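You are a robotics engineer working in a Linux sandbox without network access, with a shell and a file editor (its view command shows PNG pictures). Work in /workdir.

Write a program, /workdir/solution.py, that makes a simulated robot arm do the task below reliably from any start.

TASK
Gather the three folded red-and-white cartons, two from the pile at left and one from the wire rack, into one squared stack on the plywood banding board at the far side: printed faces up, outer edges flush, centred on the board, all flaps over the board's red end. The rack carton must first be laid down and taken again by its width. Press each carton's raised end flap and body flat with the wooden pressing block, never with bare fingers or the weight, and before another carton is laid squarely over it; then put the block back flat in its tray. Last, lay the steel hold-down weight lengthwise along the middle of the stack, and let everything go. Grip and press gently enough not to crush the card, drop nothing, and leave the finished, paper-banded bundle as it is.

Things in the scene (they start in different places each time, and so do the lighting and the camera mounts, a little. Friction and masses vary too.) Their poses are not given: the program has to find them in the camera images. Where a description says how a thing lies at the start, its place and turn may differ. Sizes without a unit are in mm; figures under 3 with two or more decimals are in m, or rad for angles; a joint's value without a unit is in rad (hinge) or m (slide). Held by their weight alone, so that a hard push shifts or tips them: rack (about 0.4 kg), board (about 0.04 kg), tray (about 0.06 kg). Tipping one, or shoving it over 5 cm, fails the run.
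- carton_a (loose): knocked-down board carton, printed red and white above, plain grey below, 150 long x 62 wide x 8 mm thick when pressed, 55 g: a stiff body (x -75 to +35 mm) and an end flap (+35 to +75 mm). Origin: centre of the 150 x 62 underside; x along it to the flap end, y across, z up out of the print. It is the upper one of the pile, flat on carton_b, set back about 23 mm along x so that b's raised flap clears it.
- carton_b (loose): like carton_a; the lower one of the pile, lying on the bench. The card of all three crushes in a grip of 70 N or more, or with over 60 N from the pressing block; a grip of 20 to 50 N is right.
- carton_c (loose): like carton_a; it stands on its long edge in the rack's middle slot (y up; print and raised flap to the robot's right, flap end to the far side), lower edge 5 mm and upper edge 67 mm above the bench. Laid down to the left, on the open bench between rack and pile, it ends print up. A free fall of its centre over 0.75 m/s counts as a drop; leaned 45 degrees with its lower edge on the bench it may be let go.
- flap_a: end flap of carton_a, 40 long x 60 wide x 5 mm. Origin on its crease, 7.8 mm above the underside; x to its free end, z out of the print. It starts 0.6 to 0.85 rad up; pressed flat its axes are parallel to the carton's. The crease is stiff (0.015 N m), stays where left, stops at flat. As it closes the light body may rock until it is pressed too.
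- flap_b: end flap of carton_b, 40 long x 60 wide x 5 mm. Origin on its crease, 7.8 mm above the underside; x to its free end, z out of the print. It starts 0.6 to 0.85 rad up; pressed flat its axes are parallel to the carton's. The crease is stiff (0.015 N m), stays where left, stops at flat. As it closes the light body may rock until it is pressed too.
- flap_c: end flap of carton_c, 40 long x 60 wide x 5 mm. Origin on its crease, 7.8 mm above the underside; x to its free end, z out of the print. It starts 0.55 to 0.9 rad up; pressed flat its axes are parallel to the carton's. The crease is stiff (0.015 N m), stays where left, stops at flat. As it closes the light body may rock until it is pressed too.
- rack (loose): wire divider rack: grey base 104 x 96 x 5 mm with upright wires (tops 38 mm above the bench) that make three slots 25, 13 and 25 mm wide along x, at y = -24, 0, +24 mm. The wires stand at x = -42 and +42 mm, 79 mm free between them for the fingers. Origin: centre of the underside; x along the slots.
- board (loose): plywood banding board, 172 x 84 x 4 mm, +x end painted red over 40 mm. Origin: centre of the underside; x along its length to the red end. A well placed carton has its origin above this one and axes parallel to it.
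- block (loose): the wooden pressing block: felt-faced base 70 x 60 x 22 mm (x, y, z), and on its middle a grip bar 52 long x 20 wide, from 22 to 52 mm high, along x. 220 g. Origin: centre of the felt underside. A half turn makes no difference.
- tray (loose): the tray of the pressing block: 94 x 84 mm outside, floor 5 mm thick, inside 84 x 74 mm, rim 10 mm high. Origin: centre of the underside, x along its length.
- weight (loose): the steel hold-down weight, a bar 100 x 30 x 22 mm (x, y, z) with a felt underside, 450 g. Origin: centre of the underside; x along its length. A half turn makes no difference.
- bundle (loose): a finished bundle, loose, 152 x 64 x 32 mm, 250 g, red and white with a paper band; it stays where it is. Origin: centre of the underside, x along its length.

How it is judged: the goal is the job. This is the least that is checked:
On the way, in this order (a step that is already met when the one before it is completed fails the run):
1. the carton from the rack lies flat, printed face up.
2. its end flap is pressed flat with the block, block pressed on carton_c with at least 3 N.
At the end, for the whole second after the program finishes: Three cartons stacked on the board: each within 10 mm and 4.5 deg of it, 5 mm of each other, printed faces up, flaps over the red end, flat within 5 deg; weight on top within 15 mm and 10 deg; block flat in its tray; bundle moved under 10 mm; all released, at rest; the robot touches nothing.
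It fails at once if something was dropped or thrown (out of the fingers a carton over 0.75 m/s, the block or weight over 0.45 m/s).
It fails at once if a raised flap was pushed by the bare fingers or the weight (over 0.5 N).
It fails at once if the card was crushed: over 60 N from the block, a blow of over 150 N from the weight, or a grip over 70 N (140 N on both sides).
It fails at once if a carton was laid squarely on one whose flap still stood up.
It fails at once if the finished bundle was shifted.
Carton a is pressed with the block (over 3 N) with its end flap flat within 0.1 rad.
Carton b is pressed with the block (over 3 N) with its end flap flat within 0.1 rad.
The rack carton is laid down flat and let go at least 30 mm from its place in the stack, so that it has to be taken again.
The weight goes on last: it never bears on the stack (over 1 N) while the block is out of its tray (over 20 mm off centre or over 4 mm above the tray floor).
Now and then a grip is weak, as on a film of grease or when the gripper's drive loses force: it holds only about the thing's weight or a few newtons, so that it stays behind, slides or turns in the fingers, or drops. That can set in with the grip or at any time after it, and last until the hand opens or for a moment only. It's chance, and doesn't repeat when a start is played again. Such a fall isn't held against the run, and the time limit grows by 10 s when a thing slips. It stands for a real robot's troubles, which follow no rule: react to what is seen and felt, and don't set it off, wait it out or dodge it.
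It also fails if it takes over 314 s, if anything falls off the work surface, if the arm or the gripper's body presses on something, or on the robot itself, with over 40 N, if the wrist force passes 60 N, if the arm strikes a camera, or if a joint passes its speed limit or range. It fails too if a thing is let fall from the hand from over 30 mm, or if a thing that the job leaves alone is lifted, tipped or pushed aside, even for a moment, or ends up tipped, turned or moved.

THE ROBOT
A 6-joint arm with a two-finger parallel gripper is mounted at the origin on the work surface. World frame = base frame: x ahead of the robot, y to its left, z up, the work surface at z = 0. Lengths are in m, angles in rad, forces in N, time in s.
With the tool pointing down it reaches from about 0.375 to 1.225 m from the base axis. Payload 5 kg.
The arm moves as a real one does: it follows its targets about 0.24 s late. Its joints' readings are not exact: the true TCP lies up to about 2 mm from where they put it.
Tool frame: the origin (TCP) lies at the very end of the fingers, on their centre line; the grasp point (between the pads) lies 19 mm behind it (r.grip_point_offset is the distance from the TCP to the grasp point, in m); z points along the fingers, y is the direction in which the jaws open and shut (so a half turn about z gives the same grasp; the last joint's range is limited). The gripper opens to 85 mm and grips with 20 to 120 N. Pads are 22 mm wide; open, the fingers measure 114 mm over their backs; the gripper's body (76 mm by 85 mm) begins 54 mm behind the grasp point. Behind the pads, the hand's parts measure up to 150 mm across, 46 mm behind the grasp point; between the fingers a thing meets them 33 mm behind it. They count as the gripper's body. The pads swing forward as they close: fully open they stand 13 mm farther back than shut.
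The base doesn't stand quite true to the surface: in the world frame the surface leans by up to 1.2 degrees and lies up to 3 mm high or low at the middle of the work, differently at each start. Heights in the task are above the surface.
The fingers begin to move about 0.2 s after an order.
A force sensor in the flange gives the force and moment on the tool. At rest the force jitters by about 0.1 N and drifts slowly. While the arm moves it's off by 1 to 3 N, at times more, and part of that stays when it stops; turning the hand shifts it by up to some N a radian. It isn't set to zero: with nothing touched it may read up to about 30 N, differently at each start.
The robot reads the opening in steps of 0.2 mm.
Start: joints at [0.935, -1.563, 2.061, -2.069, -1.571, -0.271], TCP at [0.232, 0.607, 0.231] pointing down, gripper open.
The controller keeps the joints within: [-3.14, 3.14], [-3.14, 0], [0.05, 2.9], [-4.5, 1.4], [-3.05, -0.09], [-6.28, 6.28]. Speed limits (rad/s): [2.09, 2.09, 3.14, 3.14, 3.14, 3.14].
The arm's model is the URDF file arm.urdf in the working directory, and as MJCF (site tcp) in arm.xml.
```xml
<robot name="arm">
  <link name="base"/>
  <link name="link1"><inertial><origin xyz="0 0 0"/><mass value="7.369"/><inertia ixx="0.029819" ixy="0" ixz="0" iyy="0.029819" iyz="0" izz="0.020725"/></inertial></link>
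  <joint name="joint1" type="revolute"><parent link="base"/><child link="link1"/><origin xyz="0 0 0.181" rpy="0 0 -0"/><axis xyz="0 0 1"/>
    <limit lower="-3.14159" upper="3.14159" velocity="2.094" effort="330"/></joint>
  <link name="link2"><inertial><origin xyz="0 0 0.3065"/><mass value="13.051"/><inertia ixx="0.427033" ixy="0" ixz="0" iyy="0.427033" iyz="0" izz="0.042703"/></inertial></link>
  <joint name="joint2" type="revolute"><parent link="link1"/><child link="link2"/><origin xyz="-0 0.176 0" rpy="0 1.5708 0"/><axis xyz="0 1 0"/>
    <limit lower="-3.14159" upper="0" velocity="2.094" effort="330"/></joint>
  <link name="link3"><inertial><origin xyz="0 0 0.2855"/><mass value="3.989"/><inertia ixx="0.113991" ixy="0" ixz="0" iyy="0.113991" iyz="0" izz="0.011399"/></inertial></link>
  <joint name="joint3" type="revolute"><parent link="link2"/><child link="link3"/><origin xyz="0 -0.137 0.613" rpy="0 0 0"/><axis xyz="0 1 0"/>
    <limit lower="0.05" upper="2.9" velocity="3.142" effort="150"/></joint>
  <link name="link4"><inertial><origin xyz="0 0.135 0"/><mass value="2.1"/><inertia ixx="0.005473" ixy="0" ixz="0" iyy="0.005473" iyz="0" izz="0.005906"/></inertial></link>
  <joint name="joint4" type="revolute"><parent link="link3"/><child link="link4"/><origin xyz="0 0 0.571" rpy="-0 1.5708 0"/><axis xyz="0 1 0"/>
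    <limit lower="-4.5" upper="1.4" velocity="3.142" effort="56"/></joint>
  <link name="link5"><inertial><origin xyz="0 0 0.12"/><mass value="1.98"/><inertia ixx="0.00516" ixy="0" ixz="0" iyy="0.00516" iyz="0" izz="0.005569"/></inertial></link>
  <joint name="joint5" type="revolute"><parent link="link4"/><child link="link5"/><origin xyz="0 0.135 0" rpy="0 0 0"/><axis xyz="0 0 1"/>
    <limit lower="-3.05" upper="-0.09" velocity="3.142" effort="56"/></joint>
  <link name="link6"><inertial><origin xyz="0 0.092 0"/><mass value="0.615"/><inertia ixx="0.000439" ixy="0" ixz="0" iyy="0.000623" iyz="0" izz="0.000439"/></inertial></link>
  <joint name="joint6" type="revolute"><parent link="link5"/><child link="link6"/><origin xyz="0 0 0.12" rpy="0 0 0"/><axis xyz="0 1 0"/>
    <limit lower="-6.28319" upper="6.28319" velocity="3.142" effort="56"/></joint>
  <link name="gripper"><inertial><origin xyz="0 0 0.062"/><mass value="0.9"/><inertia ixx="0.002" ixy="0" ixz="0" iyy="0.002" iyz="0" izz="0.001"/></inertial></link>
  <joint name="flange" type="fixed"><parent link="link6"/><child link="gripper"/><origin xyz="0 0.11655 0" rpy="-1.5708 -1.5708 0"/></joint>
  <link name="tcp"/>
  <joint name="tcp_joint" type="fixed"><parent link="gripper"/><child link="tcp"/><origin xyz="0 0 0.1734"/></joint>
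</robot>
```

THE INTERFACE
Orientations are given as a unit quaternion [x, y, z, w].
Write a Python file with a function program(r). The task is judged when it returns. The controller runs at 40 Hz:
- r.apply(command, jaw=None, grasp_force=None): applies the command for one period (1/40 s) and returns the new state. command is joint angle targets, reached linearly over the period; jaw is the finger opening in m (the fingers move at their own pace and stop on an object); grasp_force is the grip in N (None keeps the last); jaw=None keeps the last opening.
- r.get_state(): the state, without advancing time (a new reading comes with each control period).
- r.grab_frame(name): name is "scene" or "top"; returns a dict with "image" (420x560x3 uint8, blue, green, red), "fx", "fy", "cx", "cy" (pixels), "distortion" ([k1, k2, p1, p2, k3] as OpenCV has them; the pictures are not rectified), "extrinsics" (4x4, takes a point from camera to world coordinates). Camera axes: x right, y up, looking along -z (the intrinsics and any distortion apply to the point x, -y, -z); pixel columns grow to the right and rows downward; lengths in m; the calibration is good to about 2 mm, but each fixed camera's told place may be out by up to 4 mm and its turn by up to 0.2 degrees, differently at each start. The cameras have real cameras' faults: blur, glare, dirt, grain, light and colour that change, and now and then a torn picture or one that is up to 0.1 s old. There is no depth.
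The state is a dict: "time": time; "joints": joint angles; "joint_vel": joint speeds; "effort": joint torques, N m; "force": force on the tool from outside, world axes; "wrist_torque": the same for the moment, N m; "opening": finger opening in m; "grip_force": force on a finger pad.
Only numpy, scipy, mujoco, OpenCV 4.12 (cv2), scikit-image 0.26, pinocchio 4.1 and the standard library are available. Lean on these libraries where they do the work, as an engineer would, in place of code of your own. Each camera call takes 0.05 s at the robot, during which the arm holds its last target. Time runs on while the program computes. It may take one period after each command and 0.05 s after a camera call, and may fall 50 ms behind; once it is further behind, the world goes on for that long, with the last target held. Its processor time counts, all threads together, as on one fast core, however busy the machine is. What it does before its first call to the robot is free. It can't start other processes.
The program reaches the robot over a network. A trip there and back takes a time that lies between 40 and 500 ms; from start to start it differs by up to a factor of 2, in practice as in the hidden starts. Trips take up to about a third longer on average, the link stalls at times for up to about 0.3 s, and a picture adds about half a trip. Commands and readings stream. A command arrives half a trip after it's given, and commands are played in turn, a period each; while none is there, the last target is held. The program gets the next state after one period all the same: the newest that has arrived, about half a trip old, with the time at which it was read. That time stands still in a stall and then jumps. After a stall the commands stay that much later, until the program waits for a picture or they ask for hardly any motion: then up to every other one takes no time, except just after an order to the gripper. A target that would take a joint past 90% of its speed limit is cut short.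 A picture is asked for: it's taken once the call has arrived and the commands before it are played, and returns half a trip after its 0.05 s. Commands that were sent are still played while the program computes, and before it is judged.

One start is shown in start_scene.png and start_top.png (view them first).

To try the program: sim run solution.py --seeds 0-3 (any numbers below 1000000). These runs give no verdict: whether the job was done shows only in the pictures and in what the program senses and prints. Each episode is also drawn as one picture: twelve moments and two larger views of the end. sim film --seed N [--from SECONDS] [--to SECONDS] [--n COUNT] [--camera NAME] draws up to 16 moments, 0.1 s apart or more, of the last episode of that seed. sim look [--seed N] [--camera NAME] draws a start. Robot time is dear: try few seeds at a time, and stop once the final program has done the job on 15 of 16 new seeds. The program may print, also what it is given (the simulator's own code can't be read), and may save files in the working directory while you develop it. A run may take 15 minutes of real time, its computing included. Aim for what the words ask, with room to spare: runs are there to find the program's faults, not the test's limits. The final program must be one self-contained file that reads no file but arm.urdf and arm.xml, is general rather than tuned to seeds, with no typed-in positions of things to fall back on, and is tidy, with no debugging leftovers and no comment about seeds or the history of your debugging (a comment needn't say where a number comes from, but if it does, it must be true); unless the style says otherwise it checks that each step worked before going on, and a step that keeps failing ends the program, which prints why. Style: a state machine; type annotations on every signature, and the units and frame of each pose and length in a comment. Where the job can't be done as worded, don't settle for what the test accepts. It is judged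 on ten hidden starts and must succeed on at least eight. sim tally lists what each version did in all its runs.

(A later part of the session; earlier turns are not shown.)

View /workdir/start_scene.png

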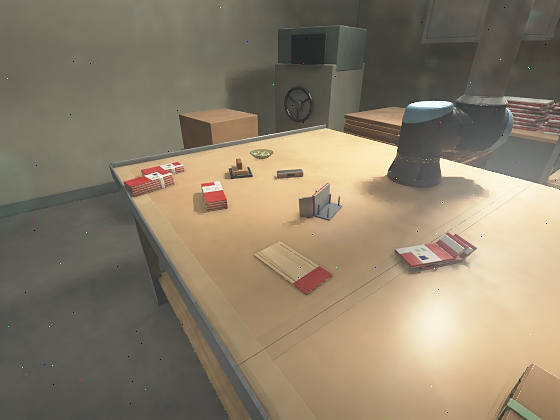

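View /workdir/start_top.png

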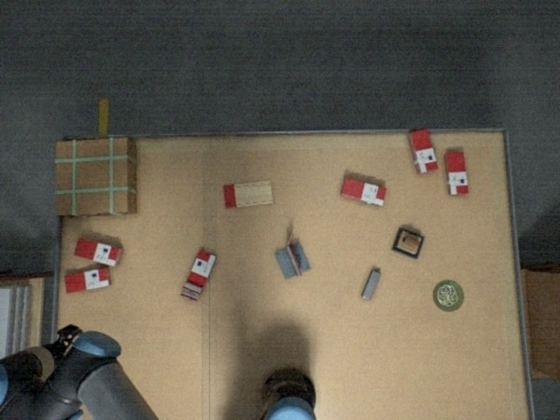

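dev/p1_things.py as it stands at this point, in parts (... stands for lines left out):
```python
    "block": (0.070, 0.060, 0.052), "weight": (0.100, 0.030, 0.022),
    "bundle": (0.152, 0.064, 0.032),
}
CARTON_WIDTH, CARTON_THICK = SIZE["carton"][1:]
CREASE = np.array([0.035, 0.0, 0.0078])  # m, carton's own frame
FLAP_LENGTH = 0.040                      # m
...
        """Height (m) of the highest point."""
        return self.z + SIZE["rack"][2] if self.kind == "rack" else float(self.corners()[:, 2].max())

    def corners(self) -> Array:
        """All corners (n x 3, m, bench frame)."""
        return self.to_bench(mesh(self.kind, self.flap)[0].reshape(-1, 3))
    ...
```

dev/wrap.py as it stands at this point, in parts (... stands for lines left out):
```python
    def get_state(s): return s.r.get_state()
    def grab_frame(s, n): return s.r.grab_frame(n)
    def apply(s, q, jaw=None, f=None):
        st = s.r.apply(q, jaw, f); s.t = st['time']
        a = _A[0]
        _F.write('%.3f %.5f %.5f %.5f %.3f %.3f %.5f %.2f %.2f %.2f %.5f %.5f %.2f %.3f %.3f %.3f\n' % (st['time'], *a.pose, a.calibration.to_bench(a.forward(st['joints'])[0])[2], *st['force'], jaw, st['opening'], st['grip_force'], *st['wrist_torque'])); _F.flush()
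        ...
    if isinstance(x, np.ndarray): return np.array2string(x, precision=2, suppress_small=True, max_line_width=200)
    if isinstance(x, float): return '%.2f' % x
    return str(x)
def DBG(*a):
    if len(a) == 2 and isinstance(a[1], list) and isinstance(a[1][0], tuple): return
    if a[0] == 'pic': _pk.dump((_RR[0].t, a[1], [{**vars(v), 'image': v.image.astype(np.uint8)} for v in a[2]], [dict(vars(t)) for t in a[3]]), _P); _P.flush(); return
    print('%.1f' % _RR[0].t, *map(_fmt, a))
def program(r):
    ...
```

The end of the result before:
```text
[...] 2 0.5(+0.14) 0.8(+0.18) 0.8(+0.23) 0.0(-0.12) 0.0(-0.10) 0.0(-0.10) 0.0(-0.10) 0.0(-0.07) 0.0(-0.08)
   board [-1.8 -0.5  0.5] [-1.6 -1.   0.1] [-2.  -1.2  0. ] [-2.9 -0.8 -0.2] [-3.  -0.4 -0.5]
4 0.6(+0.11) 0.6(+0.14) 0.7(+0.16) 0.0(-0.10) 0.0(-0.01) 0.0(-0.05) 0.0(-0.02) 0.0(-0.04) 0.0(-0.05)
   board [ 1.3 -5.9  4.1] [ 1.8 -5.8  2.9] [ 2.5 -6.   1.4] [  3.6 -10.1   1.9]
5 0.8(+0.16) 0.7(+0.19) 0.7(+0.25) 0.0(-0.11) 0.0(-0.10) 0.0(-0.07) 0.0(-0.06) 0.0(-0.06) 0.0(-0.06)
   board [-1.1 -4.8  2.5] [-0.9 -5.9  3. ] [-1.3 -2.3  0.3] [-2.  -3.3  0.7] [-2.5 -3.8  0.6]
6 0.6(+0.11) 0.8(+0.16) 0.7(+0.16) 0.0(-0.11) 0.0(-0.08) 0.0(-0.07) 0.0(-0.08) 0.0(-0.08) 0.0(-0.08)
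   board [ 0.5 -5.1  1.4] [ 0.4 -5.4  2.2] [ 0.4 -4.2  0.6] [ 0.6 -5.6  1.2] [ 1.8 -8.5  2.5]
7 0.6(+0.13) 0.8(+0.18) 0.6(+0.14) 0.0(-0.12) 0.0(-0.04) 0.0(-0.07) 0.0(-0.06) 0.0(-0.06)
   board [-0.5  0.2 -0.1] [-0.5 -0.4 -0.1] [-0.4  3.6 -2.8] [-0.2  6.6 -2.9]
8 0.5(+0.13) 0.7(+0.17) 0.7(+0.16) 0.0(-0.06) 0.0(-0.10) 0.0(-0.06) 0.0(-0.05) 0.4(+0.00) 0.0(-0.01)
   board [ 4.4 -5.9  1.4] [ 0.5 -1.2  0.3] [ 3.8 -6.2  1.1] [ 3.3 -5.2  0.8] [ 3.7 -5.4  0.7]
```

```bash
cd /workdir/dev; python - <<'E'
from pics import *
rows=[]
for s in (4,6,7,8):
    P=readpics(s); b=P[0][3][0]; V=P[-2][2]
    rows.append(np.vstack([crop(V[0],[b],33,6,False),crop(V[0],[b],33,6),crop(V[1],[b],50,4,False)[:402,:402],crop(V[1],[b],50,4)[:402,:402]]))
cv2.imwrite('../pics/t.png',np.hstack(rows))
E
```

View /workdir/pics/t.png

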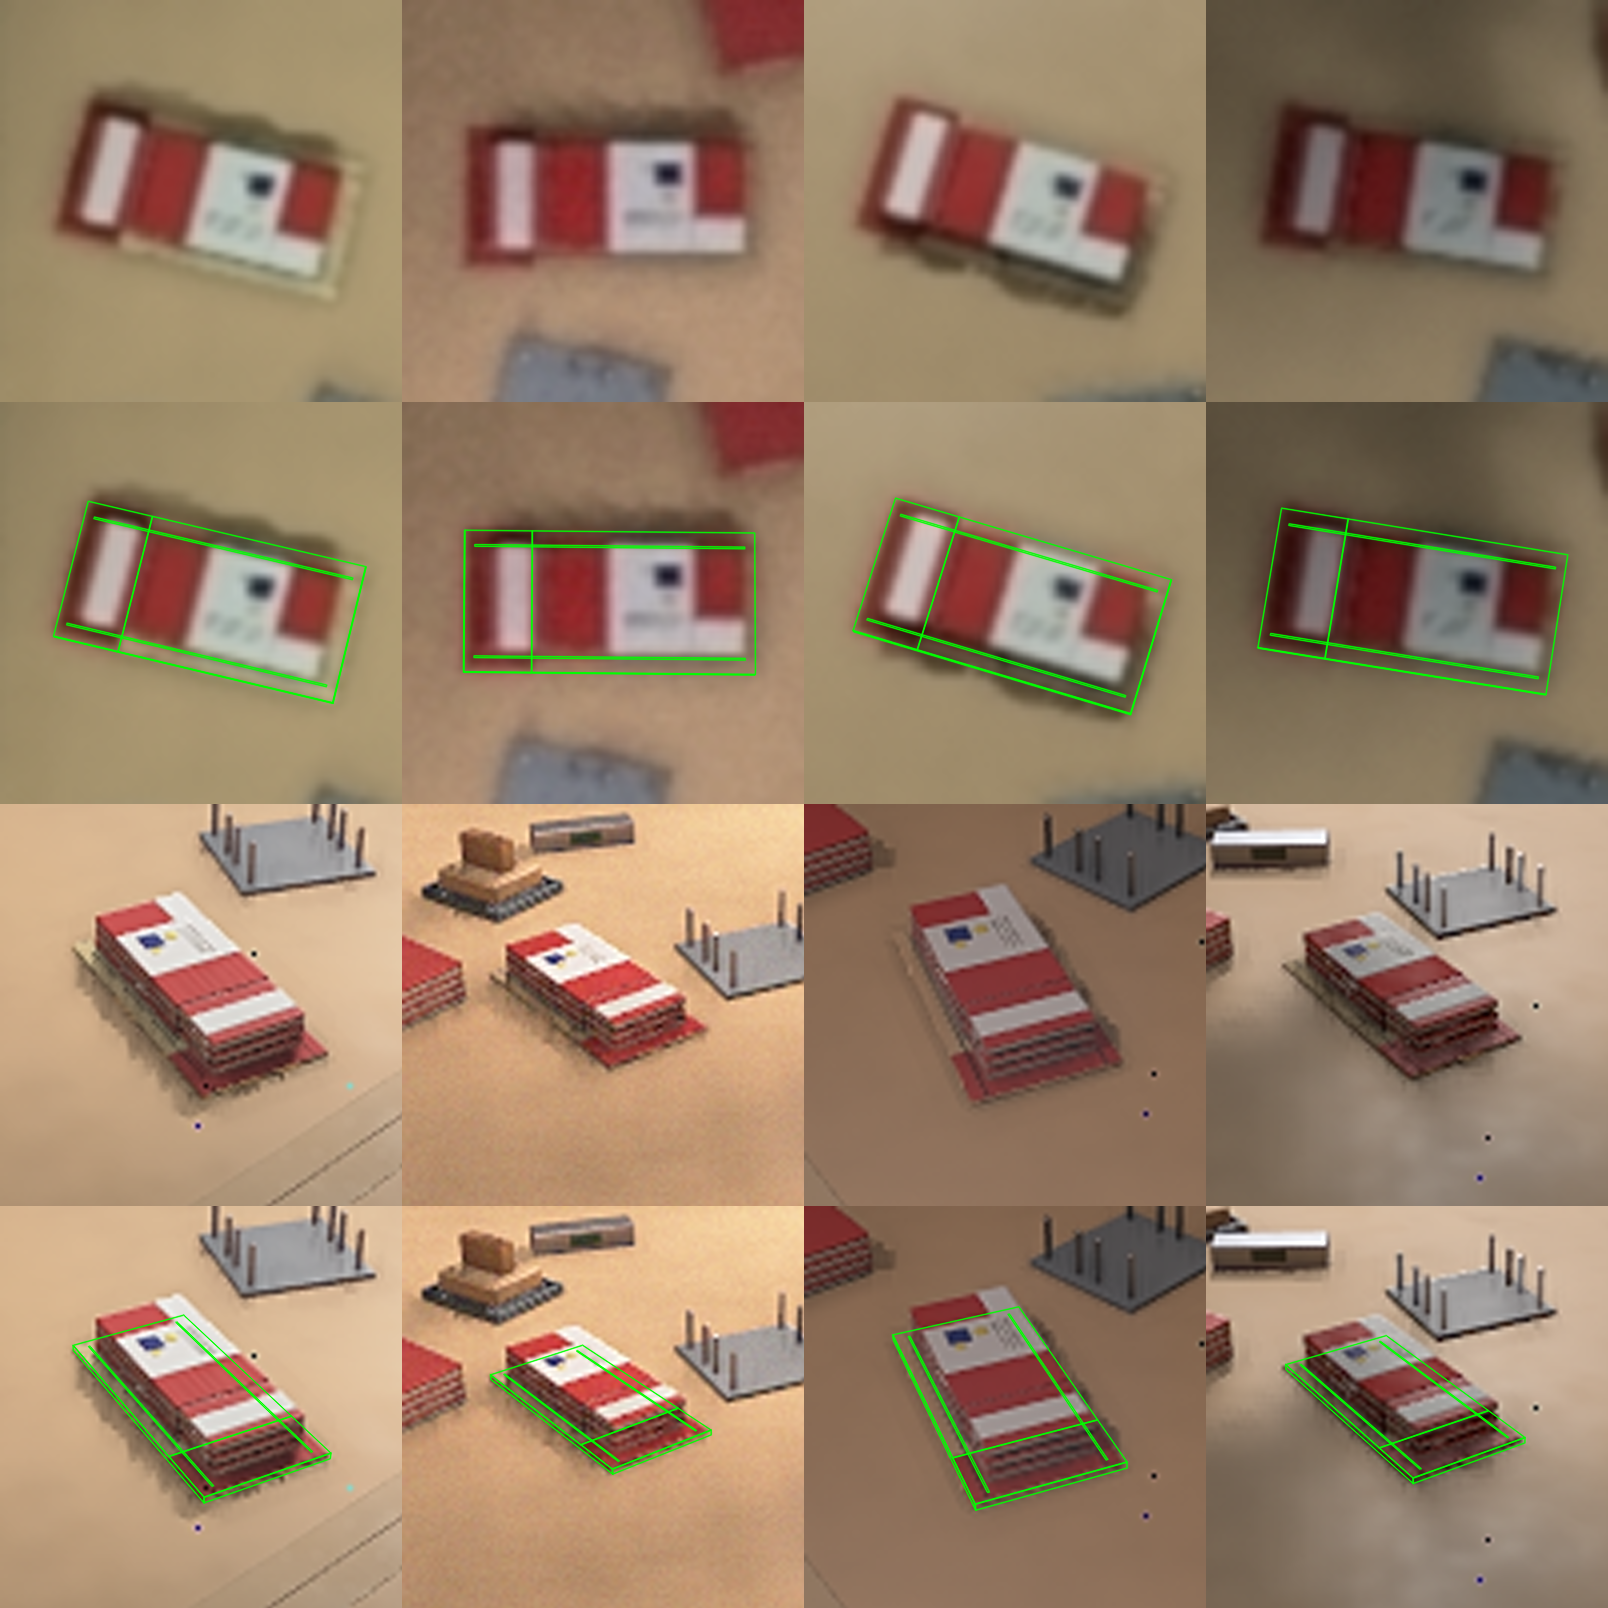

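```bash
cd /workdir/dev; python - <<'E'
import numpy as np,re
for s in (0,1,2,4,5,6,7,8):
    L=np.loadtxt(f'../data/log_{s}.txt'); o=[]
    for m in re.finditer(r'([\d.]+) touch \[\s*(-?[\d.]+)\s+(-?[\d.]+)',open(f'../data/out_{s}.txt').read()):
        t,x,y=map(float,m.groups()); b=np.median(L[(L[:,0]>t-1)&(L[:,0]<t-.3),7:10],0); F=L[(L[:,0]>t-.3)&(L[:,0]<t+1),7:10]-b
        o.append(f'r{np.hypot(x,y):.0f}:{np.linalg.norm(F,axis=1).max():.0f}')
    print(s,*o)
E
python - <<'E'
s=open('p2_vision.py').read()
i=s.index('    def misfit('); j=s.index('def features')
s=s[:i]+'''    def misfit(self) -> float:
        """How badly the drawing, in whatever colours suit it, explains the pixels."""
        self.compare()
        return float(np.log1p((self.error ** 2).sum(1) / (0.06 * self.level) ** 2).mean())

    def only(self, chosen: Thing) -> Window:
        """The same pixels, with just one of the subjects in the drawing."""
        window = copy(self)
        window.things = [thing for thing in self.things if thing is chosen or thing not in self.subjects]
        return window


'''+s[j:]
s=s.replace("sum(window.misfit(rival) for window in windows)","sum(window.only(rival).misfit() for window in windows)")
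i=s.index('def fit_lying'); j=s.index('CELL = ')
s=s[:i]+'''def flap_angle(views: Sequence[View], carton: Thing, others: Iterable[Thing]) -> float:
    """The angle (rad) of a lying carton's flap, in coarse steps; zero unless it is clearly raised."""
    rivals = [replace(carton, flap=flap) for flap in (0.0, 0.2, 0.35, 0.5, 0.6, 0.7, 0.8, 0.9)]
    windows = [w for w in (Window(view, rivals, others, 0.6) for view in views) if w.usable]
    return max(rivals, key=lambda rival: sum(window.only(rival).likeness() for window in windows)
               + 0.04 * (rival.flap == 0)).flap


'''+s[j:]
open('p2_vision.py','w').write(s)

s=open('p1_things.py').read()
s=s.replace('''    def corners(self)''','''    @property
    def tilt(self) -> float:
        return float(np.hypot(self.pitch, self.roll))

    @property
    def period(self) -> float:
        """The turn (rad) after which the thing lies as it did before."""
        return np.pi if self.kind in HALF_TURN_ALIKE else 2 * np.pi

    def corners(self)''')
s=s.replace('CARTON_WIDTH, CARTON_THICK =','HALF_TURN_ALIKE = ("block", "weight", "tray", "full tray", "red end")\nCARTON_WIDTH, CARTON_THICK =')
open('p1_things.py','w').write(s)
s=open('p2_vision.py').read()
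s=s.replace('HALF_TURN_ALIKE = ("full rack", "full tray", "tray", "block", "weight", "rack", "red end")\n','')
s=s.replace('range(0, 180 if model.kind in HALF_TURN_ALIKE else 360, 15)','range(0, round(np.degrees(model.period)), 15)')
open('p2_vision.py','w').write(s)

s=open('p4_arm.py').read()
i=s.index('def hand_pose'); j=s.index('def pad_retreat')
s=s[:i]+'''def hand_pose(xy: Sequence[float], z: float, yaw: float, pitch: float = 0.0, roll: float = 0.0) -> Array:
    """The TCP's x, y, z (m) and the hand's yaw, pitch, roll (rad), in the bench frame.

    With all angles zero the fingers point down and the jaws open along y."""
    return np.array([xy[0], xy[1], z, yaw, pitch, roll])


def hand_axes(pose: Array) -> Array:
    """Rotation from the tool frame to the bench frame."""
    return Rotation.from_euler("ZYX", pose[3:] + [0, 0, np.pi]).as_matrix()


def raised(pose: Array, z: float) -> Array:
    """The same hand pose at height z (m)."""
    return hand_pose(pose, z, *pose[3:])


'''+s[j:]
s=s.replace('Rotation.from_euler("ZX", [pose[3], pose[4] + np.pi]).as_matrix()','hand_axes(pose)')
s=s.replace('''        self.gripped_width: float | None = None
''','''        self.gripped_width: float | None = None  # m, while something is in the fingers
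        self.lifting = False
''')
s=s.replace('''            raise StepFailed("the thing slipped out of the fingers")
''','''            raise StepFailed("the thing slipped out of the fingers")
        if self.lifting and self.state["grip_force"] < 0.3 * GRIP:
            raise StepFailed("the grip went weak")
''')
i=s.index('            push = self.forces'); j=s.index('    def ramp_jaw')
s=s[:i]+'''            if np.linalg.norm(self.forces[-1] - usual) > BUMP and pose[2] < self.felt_place()[2] + 0.1 * MM:
                self.step(np.r_[self.felt_place() + [0, 0, 2 * MM], pose[3:]])
                raise StepFailed("the hand bumped into something")

    def lift(self, height: float, speed: float) -> None:
        """Raise what is gripped until the TCP is at a height (m), and check that it came along."""
        self.lifting = True
        try:
            self.move(raised(self.pose, height), speed=speed)
            self.settle(8 * MM)
        finally:
            self.lifting = False

    def touch(self, lowest: float, force: float, haste: float = 1.0, free: Array | None = None) -> float | None:
        """Sink until `force` (N) pushes back; returns the TCP's height (m), or None at `lowest` (m).

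        The arm is stiff and its readings are late, so the target never leads the last height that
        was felt to be free by more than a hair. That bounds the force, whatever the delay. `haste`
        scales the lead where a held thing would slide. `free` is a reading (N) from higher up,
        which shows whether there is contact already."""
        lead = haste * LEAD * np.linalg.norm(self.pose[:2])
        self.settle(lead)
        usual = self.usual_force()[2]
        for _ in range(round(30 / PERIOD)):
            height, push = self.felt_place()[2], self.forces[-1][2]
            if push - usual > force or (free is not None and push - free[2] > force + 6):
                self.step(raised(self.pose, height + 0.15 * MM))
                return float(height)
            if height < lowest + 0.1 * MM:
                break
            target = max(height - lead, self.pose[2] - 3 * lead * PERIOD, lowest)
            self.step(raised(self.pose, min(target, self.pose[2])))
        return None

'''+s[j:]
s=s.replace("BUMP = 35.0 ","LEAD = 1.15 * MM       # per m of reach, as the arm is softer farther out; see Arm.touch\nBUMP = 35.0 ")
i=s.index('    def go_over')
s=s[:i]+'''    def go_over(self, pose: Array, opening: float) -> None:
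        """Bring the empty hand, open by `opening` (m), down to a pose along its fingers."""
        self.jaw = opening
        fingers = hand_axes(pose)[:, 2]
        above = np.r_[pose[:3] + fingers * (TRAVEL_HEIGHT - pose[2]) / fingers[2], pose[3:]]
        self.move(raised(self.pose, max(self.pose[2], TRAVEL_HEIGHT)), above)
        self.move(pose, speed=0.2)

'''
open('p4_arm.py','w').write(s)

s=open('p5_job.py').read()
head=s[:s.index('# --------------------------------------------------------------------------------------- job')]
head=head.replace('''def hides(''','''def floor_under(things: Iterable[Thing], xy: Array) -> float:
    """The height (m) of what lies at a place (m, bench frame); flaps do not count."""
    return max([thing.z + SIZE[thing.kind][2] if thing.tilt == 0 else thing.top
                for thing in things if distance_to(thing, xy) == 0], default=0.0)


def misplacement(thing: Thing, target: Thing) -> float:
    """How far (m) the worse end of a thing is from its place, seen from above."""
    along, across = np.abs(thing.offset_from(target))
    twist = wrap(thing.yaw - target.yaw, thing.period)
    return float(np.hypot(along, across + abs(twist) * SIZE[thing.kind][0] / 2))


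def hides(''')
g=s[s.index('    def take_pictures'):s.index('    def look(self)')]
g=g.replace("3.0, TOUCH_LEAD)","3.0)").replace('''            arm.move(raised(arm.pose, height + 10 * MM))
            calibration.solve()
            arm.rebase()
''','''            arm.move(raised(arm.pose, height + 10 * MM))
            calibration.solve()
            arm.rebase()
''').replace('''        DBG('parts\'''','''        self.homes = {thing: replace(thing) for thing in (self.block, self.weight)}
        DBG('parts\'''').replace('''                free = PLANAR + (("flap",) if unit.kind in ("pile", "full rack") else ())
''','').replace("{rival: free}","{rival: PLANAR}").replace('"""Match the cameras again on the felt bench, and fit each thing in both at once."""','"""Now that the cameras agree, fit each thing in both of the first pictures at once."""')
open('p5_job.py','w').write(head+'''# --------------------------------------------------------------------------------------- job

@dataclass(frozen=True)
class Handle:
    """How a kind of thing is held from above; lengths in m, own frame."""
    places: tuple[float, ...]  # x of the fingers, the best first
    height: float              # of the fingertips
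    width: float
    opening: float             # of the fingers before and after
    radius: float              # of the thing about the fingers


HANDLES = {"carton": Handle((-0.005, -0.025, -0.045), 0.0025, CARTON_WIDTH, 0.080, 0.085),
           "block": Handle((0.0,), 0.031, BAR_WIDTH, 0.042, 0.050),
           "weight": Handle((0.0,), 0.007, SIZE["weight"][1], 0.052, 0.055)}
EDGE_GRIP = (-0.010, 0.013, CARTON_THICK / 2)  # m, own frame: the fingertips on a standing carton
LEAN = np.radians(45)    # from upright, at which the rack carton is let go
PRESS_FORCE = 7.0        # N, at which a press ends; it overshoots to about 20 N
SQUARE = 2.0 * MM        # a carton with an end farther than this from its place is laid again,
NEARLY_SQUARE = 4 * MM   # or than this, once it has been laid three times or time is short
TIME_IS_SHORT = 235.0    # s
MOST_FAILURES = 4        # of one step in a row
MOST_TRIES = 7           # of one step with one thing


@dataclass
class Hold:
    """A thing in the hand, or about to be."""
    thing: Thing
    origin: Thing   # where it lay
    pose: Array     # the hand pose in which it is gripped there
    along: float    # m, own frame: x of the fingers
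    depth: float    # m, from its lowest point up to the TCP
    failed: bool = False


class State(Enum):
    SURVEY = auto()        # find everything in the pictures
    GAUGE = auto()         # feel for the bench
    LOOK = auto()          # check the things that were just handled
    LAY_DOWN = auto()
    STACK = auto()
    TAKE_BLOCK = auto()
    PRESS = auto()
    RETURN_BLOCK = auto()
    WEIGH_DOWN = auto()
    LET_GO = auto()        # free the hand after a failed step
    CLEAR_AWAY = auto()    # move a thing off something it should not lie on
    DONE = auto()


class Job:
    """The state machine. Each state does one step; the next follows from what is known by then."""

    board: Thing
    rack: Thing
    tray: Thing
    block: Thing
    weight: Thing
    upper: Thing        # the pile's cartons
    lower: Thing
    rack_carton: Thing

    def __init__(self, r: Any) -> None:
        self.r = r
        self.calibration = Calibration()
        self.arm = Arm(r, self.calibration)
        self.sightings: list[Sighting] = []
        self.things: list[Thing] = []        # everything on the bench, at its believed pose
        self.homes: dict[Thing, Thing] = {}  # where the block and the weight lay at first
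        self.stack: list[Thing] = []         # the cartons on the board, the lowest first
        self.pressed: set[Thing] = set()     # cartons that the block was felt to bear on
        self.flat: set[Thing] = set()        # ... and that were then seen to be flat
        self.block_in_tray = True
        self.hold: Hold | None = None
        self.unseen: list[Thing] = []        # things handled since they were last seen
        self.lost: Hold | None = None        # a hold that failed since then
        self.perched: set[Thing] = set()     # things that came to lie on others by accident
        self.placing: tuple[Thing, float, Thing] | None = None  # carton, its yaw before, target
        self.times_laid: Counter[Thing] = Counter()

    def run(self) -> None:
        steps: dict[State, Callable[..., None]] = {
            State.SURVEY: self.survey, State.GAUGE: self.gauge, State.LOOK: self.look,
            State.LAY_DOWN: self.lay_down, State.STACK: self.put_on_stack,
            State.TAKE_BLOCK: self.take_block, State.PRESS: self.press,
            State.RETURN_BLOCK: self.return_block, State.WEIGH_DOWN: self.weigh_down,
            State.LET_GO: self.let_go, State.CLEAR_AWAY: self.clear_away}
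        failures: Counter[State] = Counter()
        tries: Counter[tuple[State, Thing | None]] = Counter()
        state, subject = self.next_step()
        while state is not State.DONE:
            tries[state, subject] += 1
            if tries[state, subject] > MOST_TRIES and state not in (State.LOOK, State.LET_GO):
                raise GiveUp(f"{state.name} has not had its effect in {MOST_TRIES} tries")
            DBG(state.name, subject)
            try:
                steps[state](*([subject] if subject else []))
                failures[state] = 0
            except StepFailed as failure:
                print(f"{state.name} at {self.arm.state['time']:.0f} s: {failure}")
                failures[state] += 1
                if failures[state] >= MOST_FAILURES:
                    raise GiveUp(f"{state.name} failed {MOST_FAILURES} times in a row: {failure}") from failure
                if self.hold:
                    self.hold.failed = True
            state, subject = self.next_step()

    def next_step(self) -> tuple[State, Thing | None]:
        """The first thing that is still to be done, and the carton or weight it concerns."""
        if not self.sightings:
            return State.SURVEY, None
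        if not self.things:
            return State.GAUGE, None
        unpressed = [c for c in (self.rack_carton, self.lower, self.upper) if c not in self.pressed]
        if self.hold:  # only the block stays in the hand from one step to the next
            if self.hold.failed:
                return State.LET_GO, None
            return (State.PRESS, unpressed[0]) if unpressed else (State.RETURN_BLOCK, None)
        if self.unseen:
            return State.LOOK, None
        if self.rack_carton.roll > np.pi / 4:
            return State.LAY_DOWN, self.rack_carton
        if self.rack_carton in self.perched and self.rack_carton in unpressed:
            return State.CLEAR_AWAY, self.rack_carton
        if not self.stack:
            return State.STACK, self.upper
        if unpressed or not self.block_in_tray:
            return State.TAKE_BLOCK, None
        for carton in (self.lower, self.rack_carton):
            if carton in self.perched:
                return State.STACK, carton
        last = self.stack[-1]
        weighed_down = distance_to(self.board, self.weight.xy) < 0.02 and self.weight.z > CARTON_THICK
        fussy = self.times_laid[last] < 3 and self.arm.state["time"] < TIME_IS_SHORT and not weighed_down
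        if misplacement(last, self.place_in_stack(len(self.stack) - 1)) > (SQUARE if fussy else NEARLY_SQUARE):
            return (State.CLEAR_AWAY, self.weight) if weighed_down else (State.STACK, last)
        for carton in (self.lower, self.rack_carton):
            if carton not in self.stack:
                return State.STACK, carton
        if misplacement(self.weight, self.place_in_stack(0)) > 9 * MM or self.weight in self.perched:
            return State.WEIGH_DOWN, None
        return State.DONE, None

    def others(self, left_out: Thing) -> list[Thing]:
        return [thing for thing in self.things if thing is not left_out]

    def place_in_stack(self, level: int) -> Thing:
        """The lowest carton goes on the board's middle, the others flush with the lowest."""
        base = self.stack[0] if level else self.board
        return Thing("carton", base.x, base.y, SIZE["board"][2] + level * CARTON_THICK, base.yaw)

    def mark_unseen(self, *things: Thing) -> None:
        self.unseen += [thing for thing in things if thing not in self.unseen]

    # -- seeing

'''+g+'''    def look(self) -> None:
        """See where the things that were handled have come to lie."""
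        self.stand_aside(self.unseen)
        views = self.take_pictures()
        for thing in self.unseen:
            self.locate(views, thing)
        DBG('pic', 'look', views, self.unseen)
        self.unseen, self.lost = [], None
        if misplacement(self.block, self.tray) > 14 * MM:
            self.block_in_tray = False
        if self.stack and np.linalg.norm(self.stack[-1].xy - self.board.xy) > 0.02:
            self.stack.pop()
        if self.placing:
            carton, picked_yaw, target = self.placing
            self.calibration.learn_shift(picked_yaw, target, carton)
            DBG('miss', carton.offset_from(target) * 1e3, np.degrees(wrap(carton.yaw - target.yaw)), 'shift', self.calibration.hand_shift * 1e3)
            self.arm.rebase()
            self.placing = None

    def locate(self, views: Sequence[View], thing: Thing) -> None:
        """Update a thing's pose and flap, searching for it if it is not where it should be."""
        others = self.others(thing)
        seen = replace(thing)
        if (self.lost and thing is self.lost.thing) or fit(views, {seen: PLANAR}, others) < 0.65 \\
                or misplacement(seen, thing) > 15 * MM:
            seen = self.search_for(views, thing)
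        if thing.kind == "carton" and thing not in self.flat and seen.roll < np.pi / 4:
            seen.flap = flap_angle(views, seen, others)
            fit(views, {seen: PLANAR}, others, (0.6,))
            if seen.flap:
                self.pressed.discard(thing)
            elif thing in self.pressed:
                self.flat.add(thing)
        DBG('  located', seen, [round(fit([v], {seen: ()}, others, (0.6,)), 2) for v in views])
        thing.take_pose(seen)

    def search_for(self, views: Sequence[View], thing: Thing) -> Thing:
        """The pose of a thing that has stayed behind, fallen or been pushed."""
        others = self.others(thing)
        origin = self.lost.origin if self.lost and thing is self.lost.thing else thing
        lying = replace(thing, z=0.0, pitch=0.0, roll=0.0)
        near = np.minimum(*(np.linalg.norm(MAP_XY - place.xy, axis=-1) for place in (thing, origin))) < 0.2
        unmoved = replace(origin)
        scores = {unmoved: fit(views, {unmoved: PLANAR}, others)}
        for guess in [replace(lying), *search(views[0], lying, near, 4)]:
            guess.z = floor_under(others, guess.xy)
            scores[guess] = fit(views, {guess: PLANAR}, others)
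            outline = guess.corners()[:, :2]
            if any(distance_to(other, outline).min() == 0 or distance_to(guess, other.xy) == 0 for other in others):
                tilted = replace(guess)
                scores[tilted] = fit(views, {tilted: PLANAR + ("z", "pitch", "roll")}, others, (2.0, 1.2, 0.6))
        for k in scores: DBG('  rival', k, scores[k])
        rivals = [rival for rival, score in scores.items() if score > 0.55 and rival.z > -3 * MM]
        if not rivals:
            raise StepFailed(f"the {thing.kind} is not to be seen lying right side up")
        best = best_of(views, rivals, others)
        if unmoved in rivals and abs(best.roll - unmoved.roll) < 0.15 and misplacement(best, unmoved) < 6 * MM:
            return unmoved
        if best.tilt < 0.04 and abs(best.z - floor_under(others, best.xy)) < 2.5 * MM:
            best = replace(best, z=floor_under(others, best.xy), pitch=0.0, roll=0.0)
        (self.perched.add if best.z or best.tilt else self.perched.discard)(thing)
        return best

    # -- handling

    def take_hold(self, thing: Thing, pose: Array, along: float, depth: float, opening: float, width: float) -> None:
        """Grip a thing `width` (m) wide in a hand pose; see Hold for the lengths."""
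        self.hold = Hold(thing, replace(thing), pose, along, depth)
        self.mark_unseen(thing)
        if thing in self.perched:  # its height is only seen, so feel the way down
            self.arm.go_over(raised(pose, pose[2] + 6 * MM), opening)
            if self.arm.touch(pose[2], 3.0) is not None:
                self.arm.move(raised(self.arm.pose, self.arm.pose[2] + 3 * MM))
        else:
            self.arm.go_over(pose, opening)
        self.hold.depth += self.arm.pose[2] - pose[2]
        self.arm.grip(width)

    def pick(self, thing: Thing, goal_yaw: float) -> None:
        """Grip a lying thing across its width; it is to be turned to `goal_yaw` (rad)."""
        handle = HANDLES[thing.kind]

        def shortfall(along: float) -> float:
            """How much higher (m) than usual the fingertips must stay, for what lies under them."""
            tips = thing.to_bench([[along + dx, side * dy / 2, handle.height] for dx in (-0.011, 0.011)
                                   for side in (-1, 1) for dy in (handle.width + 0.004, handle.opening + 0.016)])
            return max(0.0, *(floor_under(self.others(thing), tip[:2]) + 1 * MM - tip[2] for tip in tips))

        along = min(handle.places, key=shortfall)
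        depth = handle.height + min(shortfall(along), 3 * MM) - pad_retreat(handle.width)
        yaw = self.arm.nearest_yaw(thing.yaw, wrap(goal_yaw - thing.yaw, thing.period))
        facing = round(np.cos(yaw - thing.yaw))
        tcp = thing.to_bench([along, 0, depth])
        pose = hand_pose(tcp, tcp[2], yaw, facing * thing.pitch, facing * thing.roll)
        self.take_hold(thing, pose, along, depth, handle.opening, handle.width)

    def hand_at(self, place: Thing) -> Array:
        """The hand pose that has the held thing level at a place."""
        hold, yaw = self.hold, self.arm.pose[3]
        wanted = place.yaw + hold.pose[3] - hold.origin.yaw
        return hand_pose(place.to_bench([hold.along, 0, 0]), place.z + hold.depth,
                         yaw + wrap(wanted - yaw, hold.thing.period))

    def carry(self, goal: Array) -> Array:
        """Take the held thing to a hand pose, low and by way of the open bench.

        Returns a force reading (N, world axes) from before the descent."""
        arm, hold = self.arm, self.hold
        path, highest = route(self.others(hold.thing), arm.pose[:2], goal[:2], HANDLES[hold.thing.kind].radius)
        height = max(highest + 12 * MM + hold.depth, goal[2] + 8 * MM, arm.pose[2] + 8 * MM)
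        share = np.r_[0, np.cumsum(np.linalg.norm(np.diff(path, axis=0), axis=1) + 1e-9)]
        yaws = np.interp(share / share[-1], [0, 1], [arm.pose[3], goal[3]])
        arm.lift(height, 0.2)
        if arm.pose[4:].any():
            arm.move(hand_pose(arm.pose, height, arm.pose[3]))
        arm.move(np.array([hand_pose(xy, height, yaw) for xy, yaw in zip(path, yaws)]), speed=0.17)
        free = arm.usual_force()
        arm.move(goal, speed=0.06)
        return free

    def lower_onto(self, place: Thing, margin: float = 1.5 * MM) -> float:
        """Carry the held thing to `margin` (m) above a place and lower it until it is felt to rest.

        Returns how far (m) above the place that is."""
        goal = self.hand_at(place)
        free = self.carry(raised(goal, goal[2] + margin))
        height = self.arm.touch(goal[2] - 3 * MM, 3.0, 1.0 + 0.15 * margin / MM, free)
        DBG('  set down', height and (height - goal[2]) * 1e3)
        if height is None:
            raise StepFailed(f"the {self.hold.thing.kind} was not felt to come to rest")
        return height - goal[2]

    def leave_at(self, place: Thing) -> None:
        """Open the hand on a thing that rests at a place."""
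        thing = self.hold.thing
        self.arm.release(HANDLES[thing.kind].opening)
        thing.take_pose(replace(place, kind=thing.kind, flap=thing.flap))
        self.perched.discard(thing)
        self.hold = None

    def let_go(self) -> None:
        """After a failed step: lower whatever is still held, open the hand and draw it back."""
        arm, hold = self.arm, self.hold
        thing, here = hold.thing, arm.felt_place()
        moved = np.linalg.norm(arm.pose[:2] - hold.pose[:2]) > 2 * MM
        if moved:
            thing.x, thing.y = here[:2]
            thing.yaw = wrap(hold.origin.yaw + arm.pose[3] - hold.pose[3])
        if arm.gripped_width is not None:
            rest = floor_under(self.others(thing), thing.xy) + hold.depth if moved else hold.pose[2]
            arm.move(raised(arm.pose, min(arm.pose[2], max(here[2], rest), rest + 6 * MM)), speed=0.03)
            arm.touch(rest, 3.0, 2.0)
        arm.release(min(arm.jaw + 0.022, HANDLES[thing.kind].opening))
        self.hold, self.lost, self.placing = None, hold, None
        arm.move(raised(arm.pose, max(arm.pose[2], TRAVEL_HEIGHT)), speed=0.15)
        arm.move(hand_pose(arm.pose, arm.pose[2], arm.pose[3]))

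    def open_bench(self, carton: Thing) -> Thing:
        """Where the rack carton is to lie, between rack and pile, flap end to the far side."""
        half = np.array([0, CARTON_WIDTH / 2])
        edge = lay_down_spot(self.others(carton), (self.rack.xy + self.lower.xy) / 2 - half)
        return Thing("carton", *(edge + half), flap=carton.flap)

    # -- the steps of the job

    def lay_down(self, carton: Thing) -> None:
        """Draw the standing carton out by its thickness, lean it on the bench and ease it down."""
        arm, place = self.arm, self.open_bench(carton)
        # Leaning, it rests on the edge between its underside and its lower long side.
        length, half = EDGE_GRIP[1] + CARTON_WIDTH / 2, CARTON_THICK / 2
        out = length * np.sin(LEAN) - half * np.cos(LEAN)
        up = length * np.cos(LEAN) + half * np.sin(LEAN)
        leaning = hand_pose(place.xy + [EDGE_GRIP[0], out - CARTON_WIDTH / 2], up, 0.0, roll=-LEAN)

        tips = carton.to_bench(EDGE_GRIP)
        pose = hand_pose(tips, tips[2], wrap(carton.yaw), carton.pitch, carton.roll - np.pi / 2)
        self.take_hold(carton, pose, EDGE_GRIP[0], up, 0.034, CARTON_THICK)
        arm.lift(self.rack.top + 8 * MM + length, 0.08)
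        arm.move(raised(leaning, max(self.rack.top, self.upper.top) + 8 * MM + length), speed=0.2)
        arm.move(raised(leaning, up + 10 * MM), speed=0.1)
        if arm.touch(up + 2 * MM, 2.0, 4.0) is None:
            height = arm.touch(up - 4 * MM, 1.5, 0.9)
            DBG('  lean', height and (height - up) * 1e3)
            if height is None:
                raise StepFailed("the carton's edge was not felt to reach the bench")
        arm.release(0.022)
        # As the hand draws off, the carton's upper edge slides down the lower finger.
        arm.move(hand_pose(arm.pose[:2] + [0, 0.035], *arm.pose[2:]), speed=0.03)
        carton.take_pose(place)
        self.perched.discard(carton)
        self.hold = None
        away = arm.pose[:2] + [0, 0.01]
        arm.move(hand_pose(away, 0.095, *arm.pose[3:]), hand_pose(away, 0.13, 0.0))

    def put_on_stack(self, carton: Thing) -> None:
        """Lay a carton on top of the stack, or square up the one that is there."""
        if carton in self.stack:
            self.stack.remove(carton)
        target, picked_yaw = self.place_in_stack(len(self.stack)), carton.yaw
        if carton is self.upper and not self.times_laid[carton]:
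            self.mark_unseen(self.lower)
        self.pick(carton, target.yaw)
        self.lower_onto(target)
        self.leave_at(target)
        self.stack.append(carton)
        self.times_laid[carton] += 1
        self.placing = carton, picked_yaw, target

    def take_block(self) -> None:
        self.block_in_tray = False
        self.pick(self.block, self.rack_carton.yaw)

    def press(self, carton: Thing) -> None:
        """Fold the flap down with the block, which follows the arc of its edge, then press the body."""
        arm, hold = self.arm, self.hold

        def over(x: float, z: float) -> Array:
            """The hand pose with the middle of the block's felt at x, z (m) in the carton's own frame."""
            return self.hand_at(Thing("block", *carton.to_bench([x, 0, z]), yaw=carton.yaw))

        def bear_down(part: str) -> None:
            height = arm.touch(arm.pose[2] - 5 * MM, PRESS_FORCE, free=free)
            DBG('  press', part, height and (height - hold.depth - carton.z - CARTON_THICK) * 1e3)
            if height is None:
                raise StepFailed(f"the block did not bear on the {part}")
            hold.depth = height - carton.z - CARTON_THICK

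        self.mark_unseen(carton)
        arc = [over(CREASE[0] + FLAP_LENGTH * np.cos(angle) - 0.030, CREASE[2] + FLAP_LENGTH * np.sin(angle))
               for angle in np.linspace(1.1, 0.045, 12)]
        free = self.carry(arc[0])
        arm.move(np.array(arc), speed=0.025)
        bear_down("flap")
        carton.flap = 0.0
        arm.move(over(0.045, CARTON_THICK + 5 * MM), over(-0.036, CARTON_THICK + 5 * MM),
                 over(-0.036, CARTON_THICK + 1 * MM), speed=0.15)
        bear_down("body")
        self.pressed.add(carton)

    def return_block(self) -> None:
        """Put the block back as it lay. If it meets the rim, it sits off centre in the fingers."""
        home = self.homes[self.block]
        rim = SIZE["tray"][2] - TRAY_FLOOR
        for shift in (0.0, 8 * MM, -8 * MM):
            if self.lower_onto(Thing("block", *home.to_bench([shift, 0, 0]), home.yaw), rim + 1.5 * MM) < rim / 2:
                self.leave_at(home)
                self.block_in_tray = True
                return
        raise StepFailed("the block does not go down into its tray")

    def weigh_down(self) -> None:
        place = self.place_in_stack(len(self.stack))
        self.mark_unseen(self.weight, self.stack[-1])
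        self.pick(self.weight, place.yaw)
        self.lower_onto(place)
        self.leave_at(place)

    def clear_away(self, thing: Thing) -> None:
        """Put the rack carton on the open bench, or the weight back where it lay."""
        place = self.homes.get(thing) or self.open_bench(thing)
        self.pick(thing, place.yaw)
        self.lower_onto(place)
        self.leave_at(place)


def program(r: Any) -> None:
    try:
        Job(r).run()
        print("Done: the cartons are pressed, stacked and weighed down.")
    except GiveUp as reason:
        print(f"Stopped: {reason}")
''')

s=open('wrap.py').read()
s=s.replace('''        st = s.r.apply(q, jaw, f)''','''        J = _J[0] if _J else None
        if _INJ and J and J.hold and J.arm.gripped_width and s.left == 0 and eval(_INJ[0], dict(J=J, h=J.hold, k=J.hold.thing, p=J.arm.pose, np=np, d=np.linalg.norm(J.arm.pose[:2] - J.hold.pose[:2]), near=lambda t: np.linalg.norm(J.arm.pose[:2] - t.xy), S=_S[0])):
            print('%.1f INJECT' % s.t, _INJ.pop(0)); s.left = 12; s.w = J.arm.gripped_width + .002
        if s.left: s.left -= 1; jaw = s.w
        st = s.r.apply(q, jaw, f)''').replace("s.t = 0","s.t = 0; s.left = 0")
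s=s.replace("_A = [];","import os as _os\n_INJ = [l.strip() for l in open('/workdir/dev/inj_@SEED@.txt') if l.strip()] if _os.path.exists('/workdir/dev/inj_@SEED@.txt') else []\n_J = []; _S = ['']\n_ji = Job.__init__\ndef _j(self, *a): _ji(self, *a); _J.append(self)\nJob.__init__ = _j\n_A = [];")
s=s.replace("def DBG(*a):\n","def DBG(*a):\n    if a[0] in State.__members__: _S[0] = a[0]\n")
open('wrap.py','w').write(s)
E
cat > inj_9.txt <<'E'
S=='LAY_DOWN' and d>0.012
S=='PRESS' and d>0.15
S=='WEIGH_DOWN' and near(J.board)<0.02
E
cat > inj_10.txt <<'E'
S=='LAY_DOWN' and d>0.04
S=='STACK' and k is J.lower and near(J.board)<0.09
S=='RETURN_BLOCK' and near(J.tray)<0.06
E
cat > inj_11.txt <<'E'
S=='STACK' and k is J.upper and d>0.08
S=='PRESS' and near(J.lower)<0.04 and p[2]<0.072
S=='WEIGH_DOWN' and d>0.1
E
cat > inj_12.txt <<'E'
S=='LAY_DOWN' and d>0.002
S=='STACK' and k is J.rack_carton and near(J.board)<0.035
E
cat > show.sh <<'E'
cd /workdir/data; for s in "$@"; do grep -v -e 'LOOK None' -e units -e ' cal ' -e '^1 run' -e 'printed' -e ' parts ' -e 'press body' -e 'SURVEY None' -e 'GAUGE None' out_$s.txt | cut -c1-220; done
E
sh go.sh 9 10 11 12; sh show.sh 9 10 11 12
```

```text
0 r484:30 r790:12 r492:28
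1 r503:25 r667:14 r489:26
2 r637:19 r775:13 r443:26
4 r563:21 r707:15 r427:34
5 r570:23 r715:17 r444:33
6 r492:27 r715:15 r504:27
7 r575:25 r796:12 r415:38
8 r557:20 r700:17 r486:29
seed 9: ran (5.48 s, 1.97 s of it while the program computed)
  peaks (forces smoothed over 0.04 s; joint_speed as a share of its limit): {'wrist_N': 0.1, 'joint_speed': 0.01}
    Traceback (most recent call last):
      File "/workdir/dev/run_9.py", line 1505, in program
        try: _program(_RR[0])
             ~~~~~~~~^^^^^^^^
      File "/workdir/dev/run_9.py", line 1460, in program
        Job(r).run()
        ~~~~~~~~~~^^
      File "/workdir/dev/run_9.py", line 1054, in run
        steps[state](*([subject] if subject else []))
        ~~~~~~~~~~~~^^^^^^^^^^^^^^^^^^^^^^^^^^^^^^^^^
      File "/workdir/dev/run_9.py", line 1134, in gauge
        arm.go_over(hand_pose(spot, doubt, arm.pose[3]), 0.0)
        ~~~~~~~~~~~^^^^^^^^^^^^^^^^^^^^^^^^^^^^^^^^^^^^^^^^^^
      File "/workdir/dev/run_9.py", line 887, in go_over
        self.move(raised(self.pose, max(self.pose[2], TRAVEL_HEIGHT)), above)
        ~~~~~~~~~^^^^^^^^^^^^^^^^^^^^^^^^^^^^^^^^^^^^^^^^^^^^^^^^^^^^^^^^^^^^
      File "/workdir/dev/run_9.py", line 817, in move
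        self.step(pose)
        ~~~~~~~~~^^^^^^
      File "/workdir/dev/run_9.py", line 772, in step
        self.state = self.r.apply(self.joints, self.jaw, GRIP)
                     ~~~~~~~~~~~~^^^^^^^^^^^^^^^^^^^^^^^^^^^^^
      File "/workdir/dev/run_9.py", line 1481, in apply
        _F.write('%.3f %.5f %.5f %.5f %.3f %.3f %.5f %.2f %.2f %.2f %.5f %.5f %.2f %.3f %.3f %.3f\n' % (st['time'], *a.pose, a.calibration.to_bench(a.forward(st['joints'])[0])[2], *st['force'], jaw, st['opening'], st['gr
                 ~~~~~~~~~~~~~~~~~~~~~~~~~~~~~~~~~~~~~~~~~~~~~~~~~~~~~~~~~~~~~~~~~~~~~~~~~~~~~~~~~~~~^~~~~~~~~~~~~~~~~~~~~~~~~~~~~~~~~~~~~~~~~~~~~~~~~~~~~~~~~~~~~~~~~~~~~~~~~~~~~~~~~~~~~~~~~~~~~~~~~~~~~~~~~~~~~~~~~~~~~~~
    TypeError: not all arguments converted during string formatting
seed 9 drawn, picture: /workdir/pics/film_63_9.png
seed 10: ran (5.06 s, 1.86 s of it while the program computed)
  peaks (forces smoothed over 0.04 s; joint_speed as a share of its limit): {'wrist_N': 0.13, 'joint_speed': 0.01}
    Traceback (most recent call last):
      File "/workdir/dev/run_10.py", line 1505, in program
        try: _program(_RR[0])
             ~~~~~~~~^^^^^^^^
      File "/workdir/dev/run_10.py", line 1460, in program
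        Job(r).run()
        ~~~~~~~~~~^^
      File "/workdir/dev/run_10.py", line 1054, in run
        steps[state](*([subject] if subject else []))
        ~~~~~~~~~~~~^^^^^^^^^^^^^^^^^^^^^^^^^^^^^^^^^
      File "/workdir/dev/run_10.py", line 1134, in gauge
        arm.go_over(hand_pose(spot, doubt, arm.pose[3]), 0.0)
        ~~~~~~~~~~~^^^^^^^^^^^^^^^^^^^^^^^^^^^^^^^^^^^^^^^^^^
      File "/workdir/dev/run_10.py", line 887, in go_over
        self.move(raised(self.pose, max(self.pose[2], TRAVEL_HEIGHT)), above)
        ~~~~~~~~~^^^^^^^^^^^^^^^^^^^^^^^^^^^^^^^^^^^^^^^^^^^^^^^^^^^^^^^^^^^^
      File "/workdir/dev/run_10.py", line 817, in move
        self.step(pose)
        ~~~~~~~~~^^^^^^
      File "/workdir/dev/run_10.py", line 772, in step
        self.state = self.r.apply(self.joints, self.jaw, GRIP)
                     ~~~~~~~~~~~~^^^^^^^^^^^^^^^^^^^^^^^^^^^^^
      File "/workdir/dev/run_10.py", line 1481, in apply
        _F.write('%.3f %.5f %.5f %.5f %.3f %.3f %.5f %.2f %.2f %.2f %.5f %.5f %.2f %.3f %.3f %.3f\n' % (st['time'], *a.pose, a.calibration.to_bench(a.forward(st['joints'])[0])[2], *st['force'], jaw, st['opening'], st['gr
                 ~~~~~~~~~~~~~~~~~~~~~~~~~~~~~~~~~~~~~~~~~~~~~~~~~~~~~~~~~~~~~~~~~~~~~~~~~~~~~~~~~~~~^~~~~~~~~~~~~~~~~~~~~~~~~~~~~~~~~~~~~~~~~~~~~~~~~~~~~~~~~~~~~~~~~~~~~~~~~~~~~~~~~~~~~~~~~~~~~~~~~~~~~~~~~~~~~~~~~~~~~~~
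    TypeError: not all arguments converted during string formatting
seed 10 drawn, picture: /workdir/pics/film_61_10.png
seed 11: ran (6.22 s, 1.73 s of it while the program computed)
  peaks (forces smoothed over 0.04 s; joint_speed as a share of its limit): {'wrist_N': 0.09, 'joint_speed': 0.01}
    Traceback (most recent call last):
      File "/workdir/dev/run_11.py", line 1505, in program
        try: _program(_RR[0])
             ~~~~~~~~^^^^^^^^
      File "/workdir/dev/run_11.py", line 1460, in program
        Job(r).run()
        ~~~~~~~~~~^^
      File "/workdir/dev/run_11.py", line 1054, in run
        steps[state](*([subject] if subject else []))
        ~~~~~~~~~~~~^^^^^^^^^^^^^^^^^^^^^^^^^^^^^^^^^
      File "/workdir/dev/run_11.py", line 1134, in gauge
        arm.go_over(hand_pose(spot, doubt, arm.pose[3]), 0.0)
        ~~~~~~~~~~~^^^^^^^^^^^^^^^^^^^^^^^^^^^^^^^^^^^^^^^^^^
      File "/workdir/dev/run_11.py", line 887, in go_over
        self.move(raised(self.pose, max(self.pose[2], TRAVEL_HEIGHT)), above)
        ~~~~~~~~~^^^^^^^^^^^^^^^^^^^^^^^^^^^^^^^^^^^^^^^^^^^^^^^^^^^^^^^^^^^^
      File "/workdir/dev/run_11.py", line 817, in move
        self.step(pose)
        ~~~~~~~~~^^^^^^
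      File "/workdir/dev/run_11.py", line 772, in step
        self.state = self.r.apply(self.joints, self.jaw, GRIP)
                     ~~~~~~~~~~~~^^^^^^^^^^^^^^^^^^^^^^^^^^^^^
      File "/workdir/dev/run_11.py", line 1481, in apply
        _F.write('%.3f %.5f %.5f %.5f %.3f %.3f %.5f %.2f %.2f %.2f %.5f %.5f %.2f %.3f %.3f %.3f\n' % (st['time'], *a.pose, a.calibration.to_bench(a.forward(st['joints'])[0])[2], *st['force'], jaw, st['opening'], st['gr
                 ~~~~~~~~~~~~~~~~~~~~~~~~~~~~~~~~~~~~~~~~~~~~~~~~~~~~~~~~~~~~~~~~~~~~~~~~~~~~~~~~~~~~^~~~~~~~~~~~~~~~~~~~~~~~~~~~~~~~~~~~~~~~~~~~~~~~~~~~~~~~~~~~~~~~~~~~~~~~~~~~~~~~~~~~~~~~~~~~~~~~~~~~~~~~~~~~~~~~~~~~~~~
    TypeError: not all arguments converted during string formatting
seed 11 drawn, picture: /workdir/pics/film_62_11.png
seed 12: ran (4.96 s, 1.65 s of it while the program computed)
  peaks (forces smoothed over 0.04 s; joint_speed as a share of its limit): {'wrist_N': 0.18, 'joint_speed': 0.02}
    Traceback (most recent call last):
      File "/workdir/dev/run_12.py", line 1505, in program
        try: _program(_RR[0])
             ~~~~~~~~^^^^^^^^
      File "/workdir/dev/run_12.py", line 1460, in program
        Job(r).run()
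        ~~~~~~~~~~^^
      File "/workdir/dev/run_12.py", line 1054, in run
        steps[state](*([subject] if subject else []))
        ~~~~~~~~~~~~^^^^^^^^^^^^^^^^^^^^^^^^^^^^^^^^^
      File "/workdir/dev/run_12.py", line 1134, in gauge
        arm.go_over(hand_pose(spot, doubt, arm.pose[3]), 0.0)
        ~~~~~~~~~~~^^^^^^^^^^^^^^^^^^^^^^^^^^^^^^^^^^^^^^^^^^
      File "/workdir/dev/run_12.py", line 887, in go_over
        self.move(raised(self.pose, max(self.pose[2], TRAVEL_HEIGHT)), above)
        ~~~~~~~~~^^^^^^^^^^^^^^^^^^^^^^^^^^^^^^^^^^^^^^^^^^^^^^^^^^^^^^^^^^^^
      File "/workdir/dev/run_12.py", line 817, in move
        self.step(pose)
        ~~~~~~~~~^^^^^^
      File "/workdir/dev/run_12.py", line 772, in step
        self.state = self.r.apply(self.joints, self.jaw, GRIP)
                     ~~~~~~~~~~~~^^^^^^^^^^^^^^^^^^^^^^^^^^^^^
      File "/workdir/dev/run_12.py", line 1481, in apply
        _F.write('%.3f %.5f %.5f %.5f %.3f %.3f %.5f %.2f %.2f %.2f %.5f %.5f %.2f %.3f %.3f %.3f\n' % (st['time'], *a.pose, a.calibration.to_bench(a.forward(st['joints'])[0])[2], *st['force'], jaw, st['opening'], st['gr
                 ~~~~~~~~~~~~~~~~~~~~~~~~~~~~~~~~~~~~~~~~~~~~~~~~~~~~~~~~~~~~~~~~~~~~~~~~~~~~~~~~~~~~^~~~~~~~~~~~~~~~~~~~~~~~~~~~~~~~~~~~~~~~~~~~~~~~~~~~~~~~~~~~~~~~~~~~~~~~~~~~~~~~~~~~~~~~~~~~~~~~~~~~~~~~~~~~~~~~~~~~~~~
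    TypeError: not all arguments converted during string formatting
seed 12 drawn, picture: /workdir/pics/film_64_12.png
```

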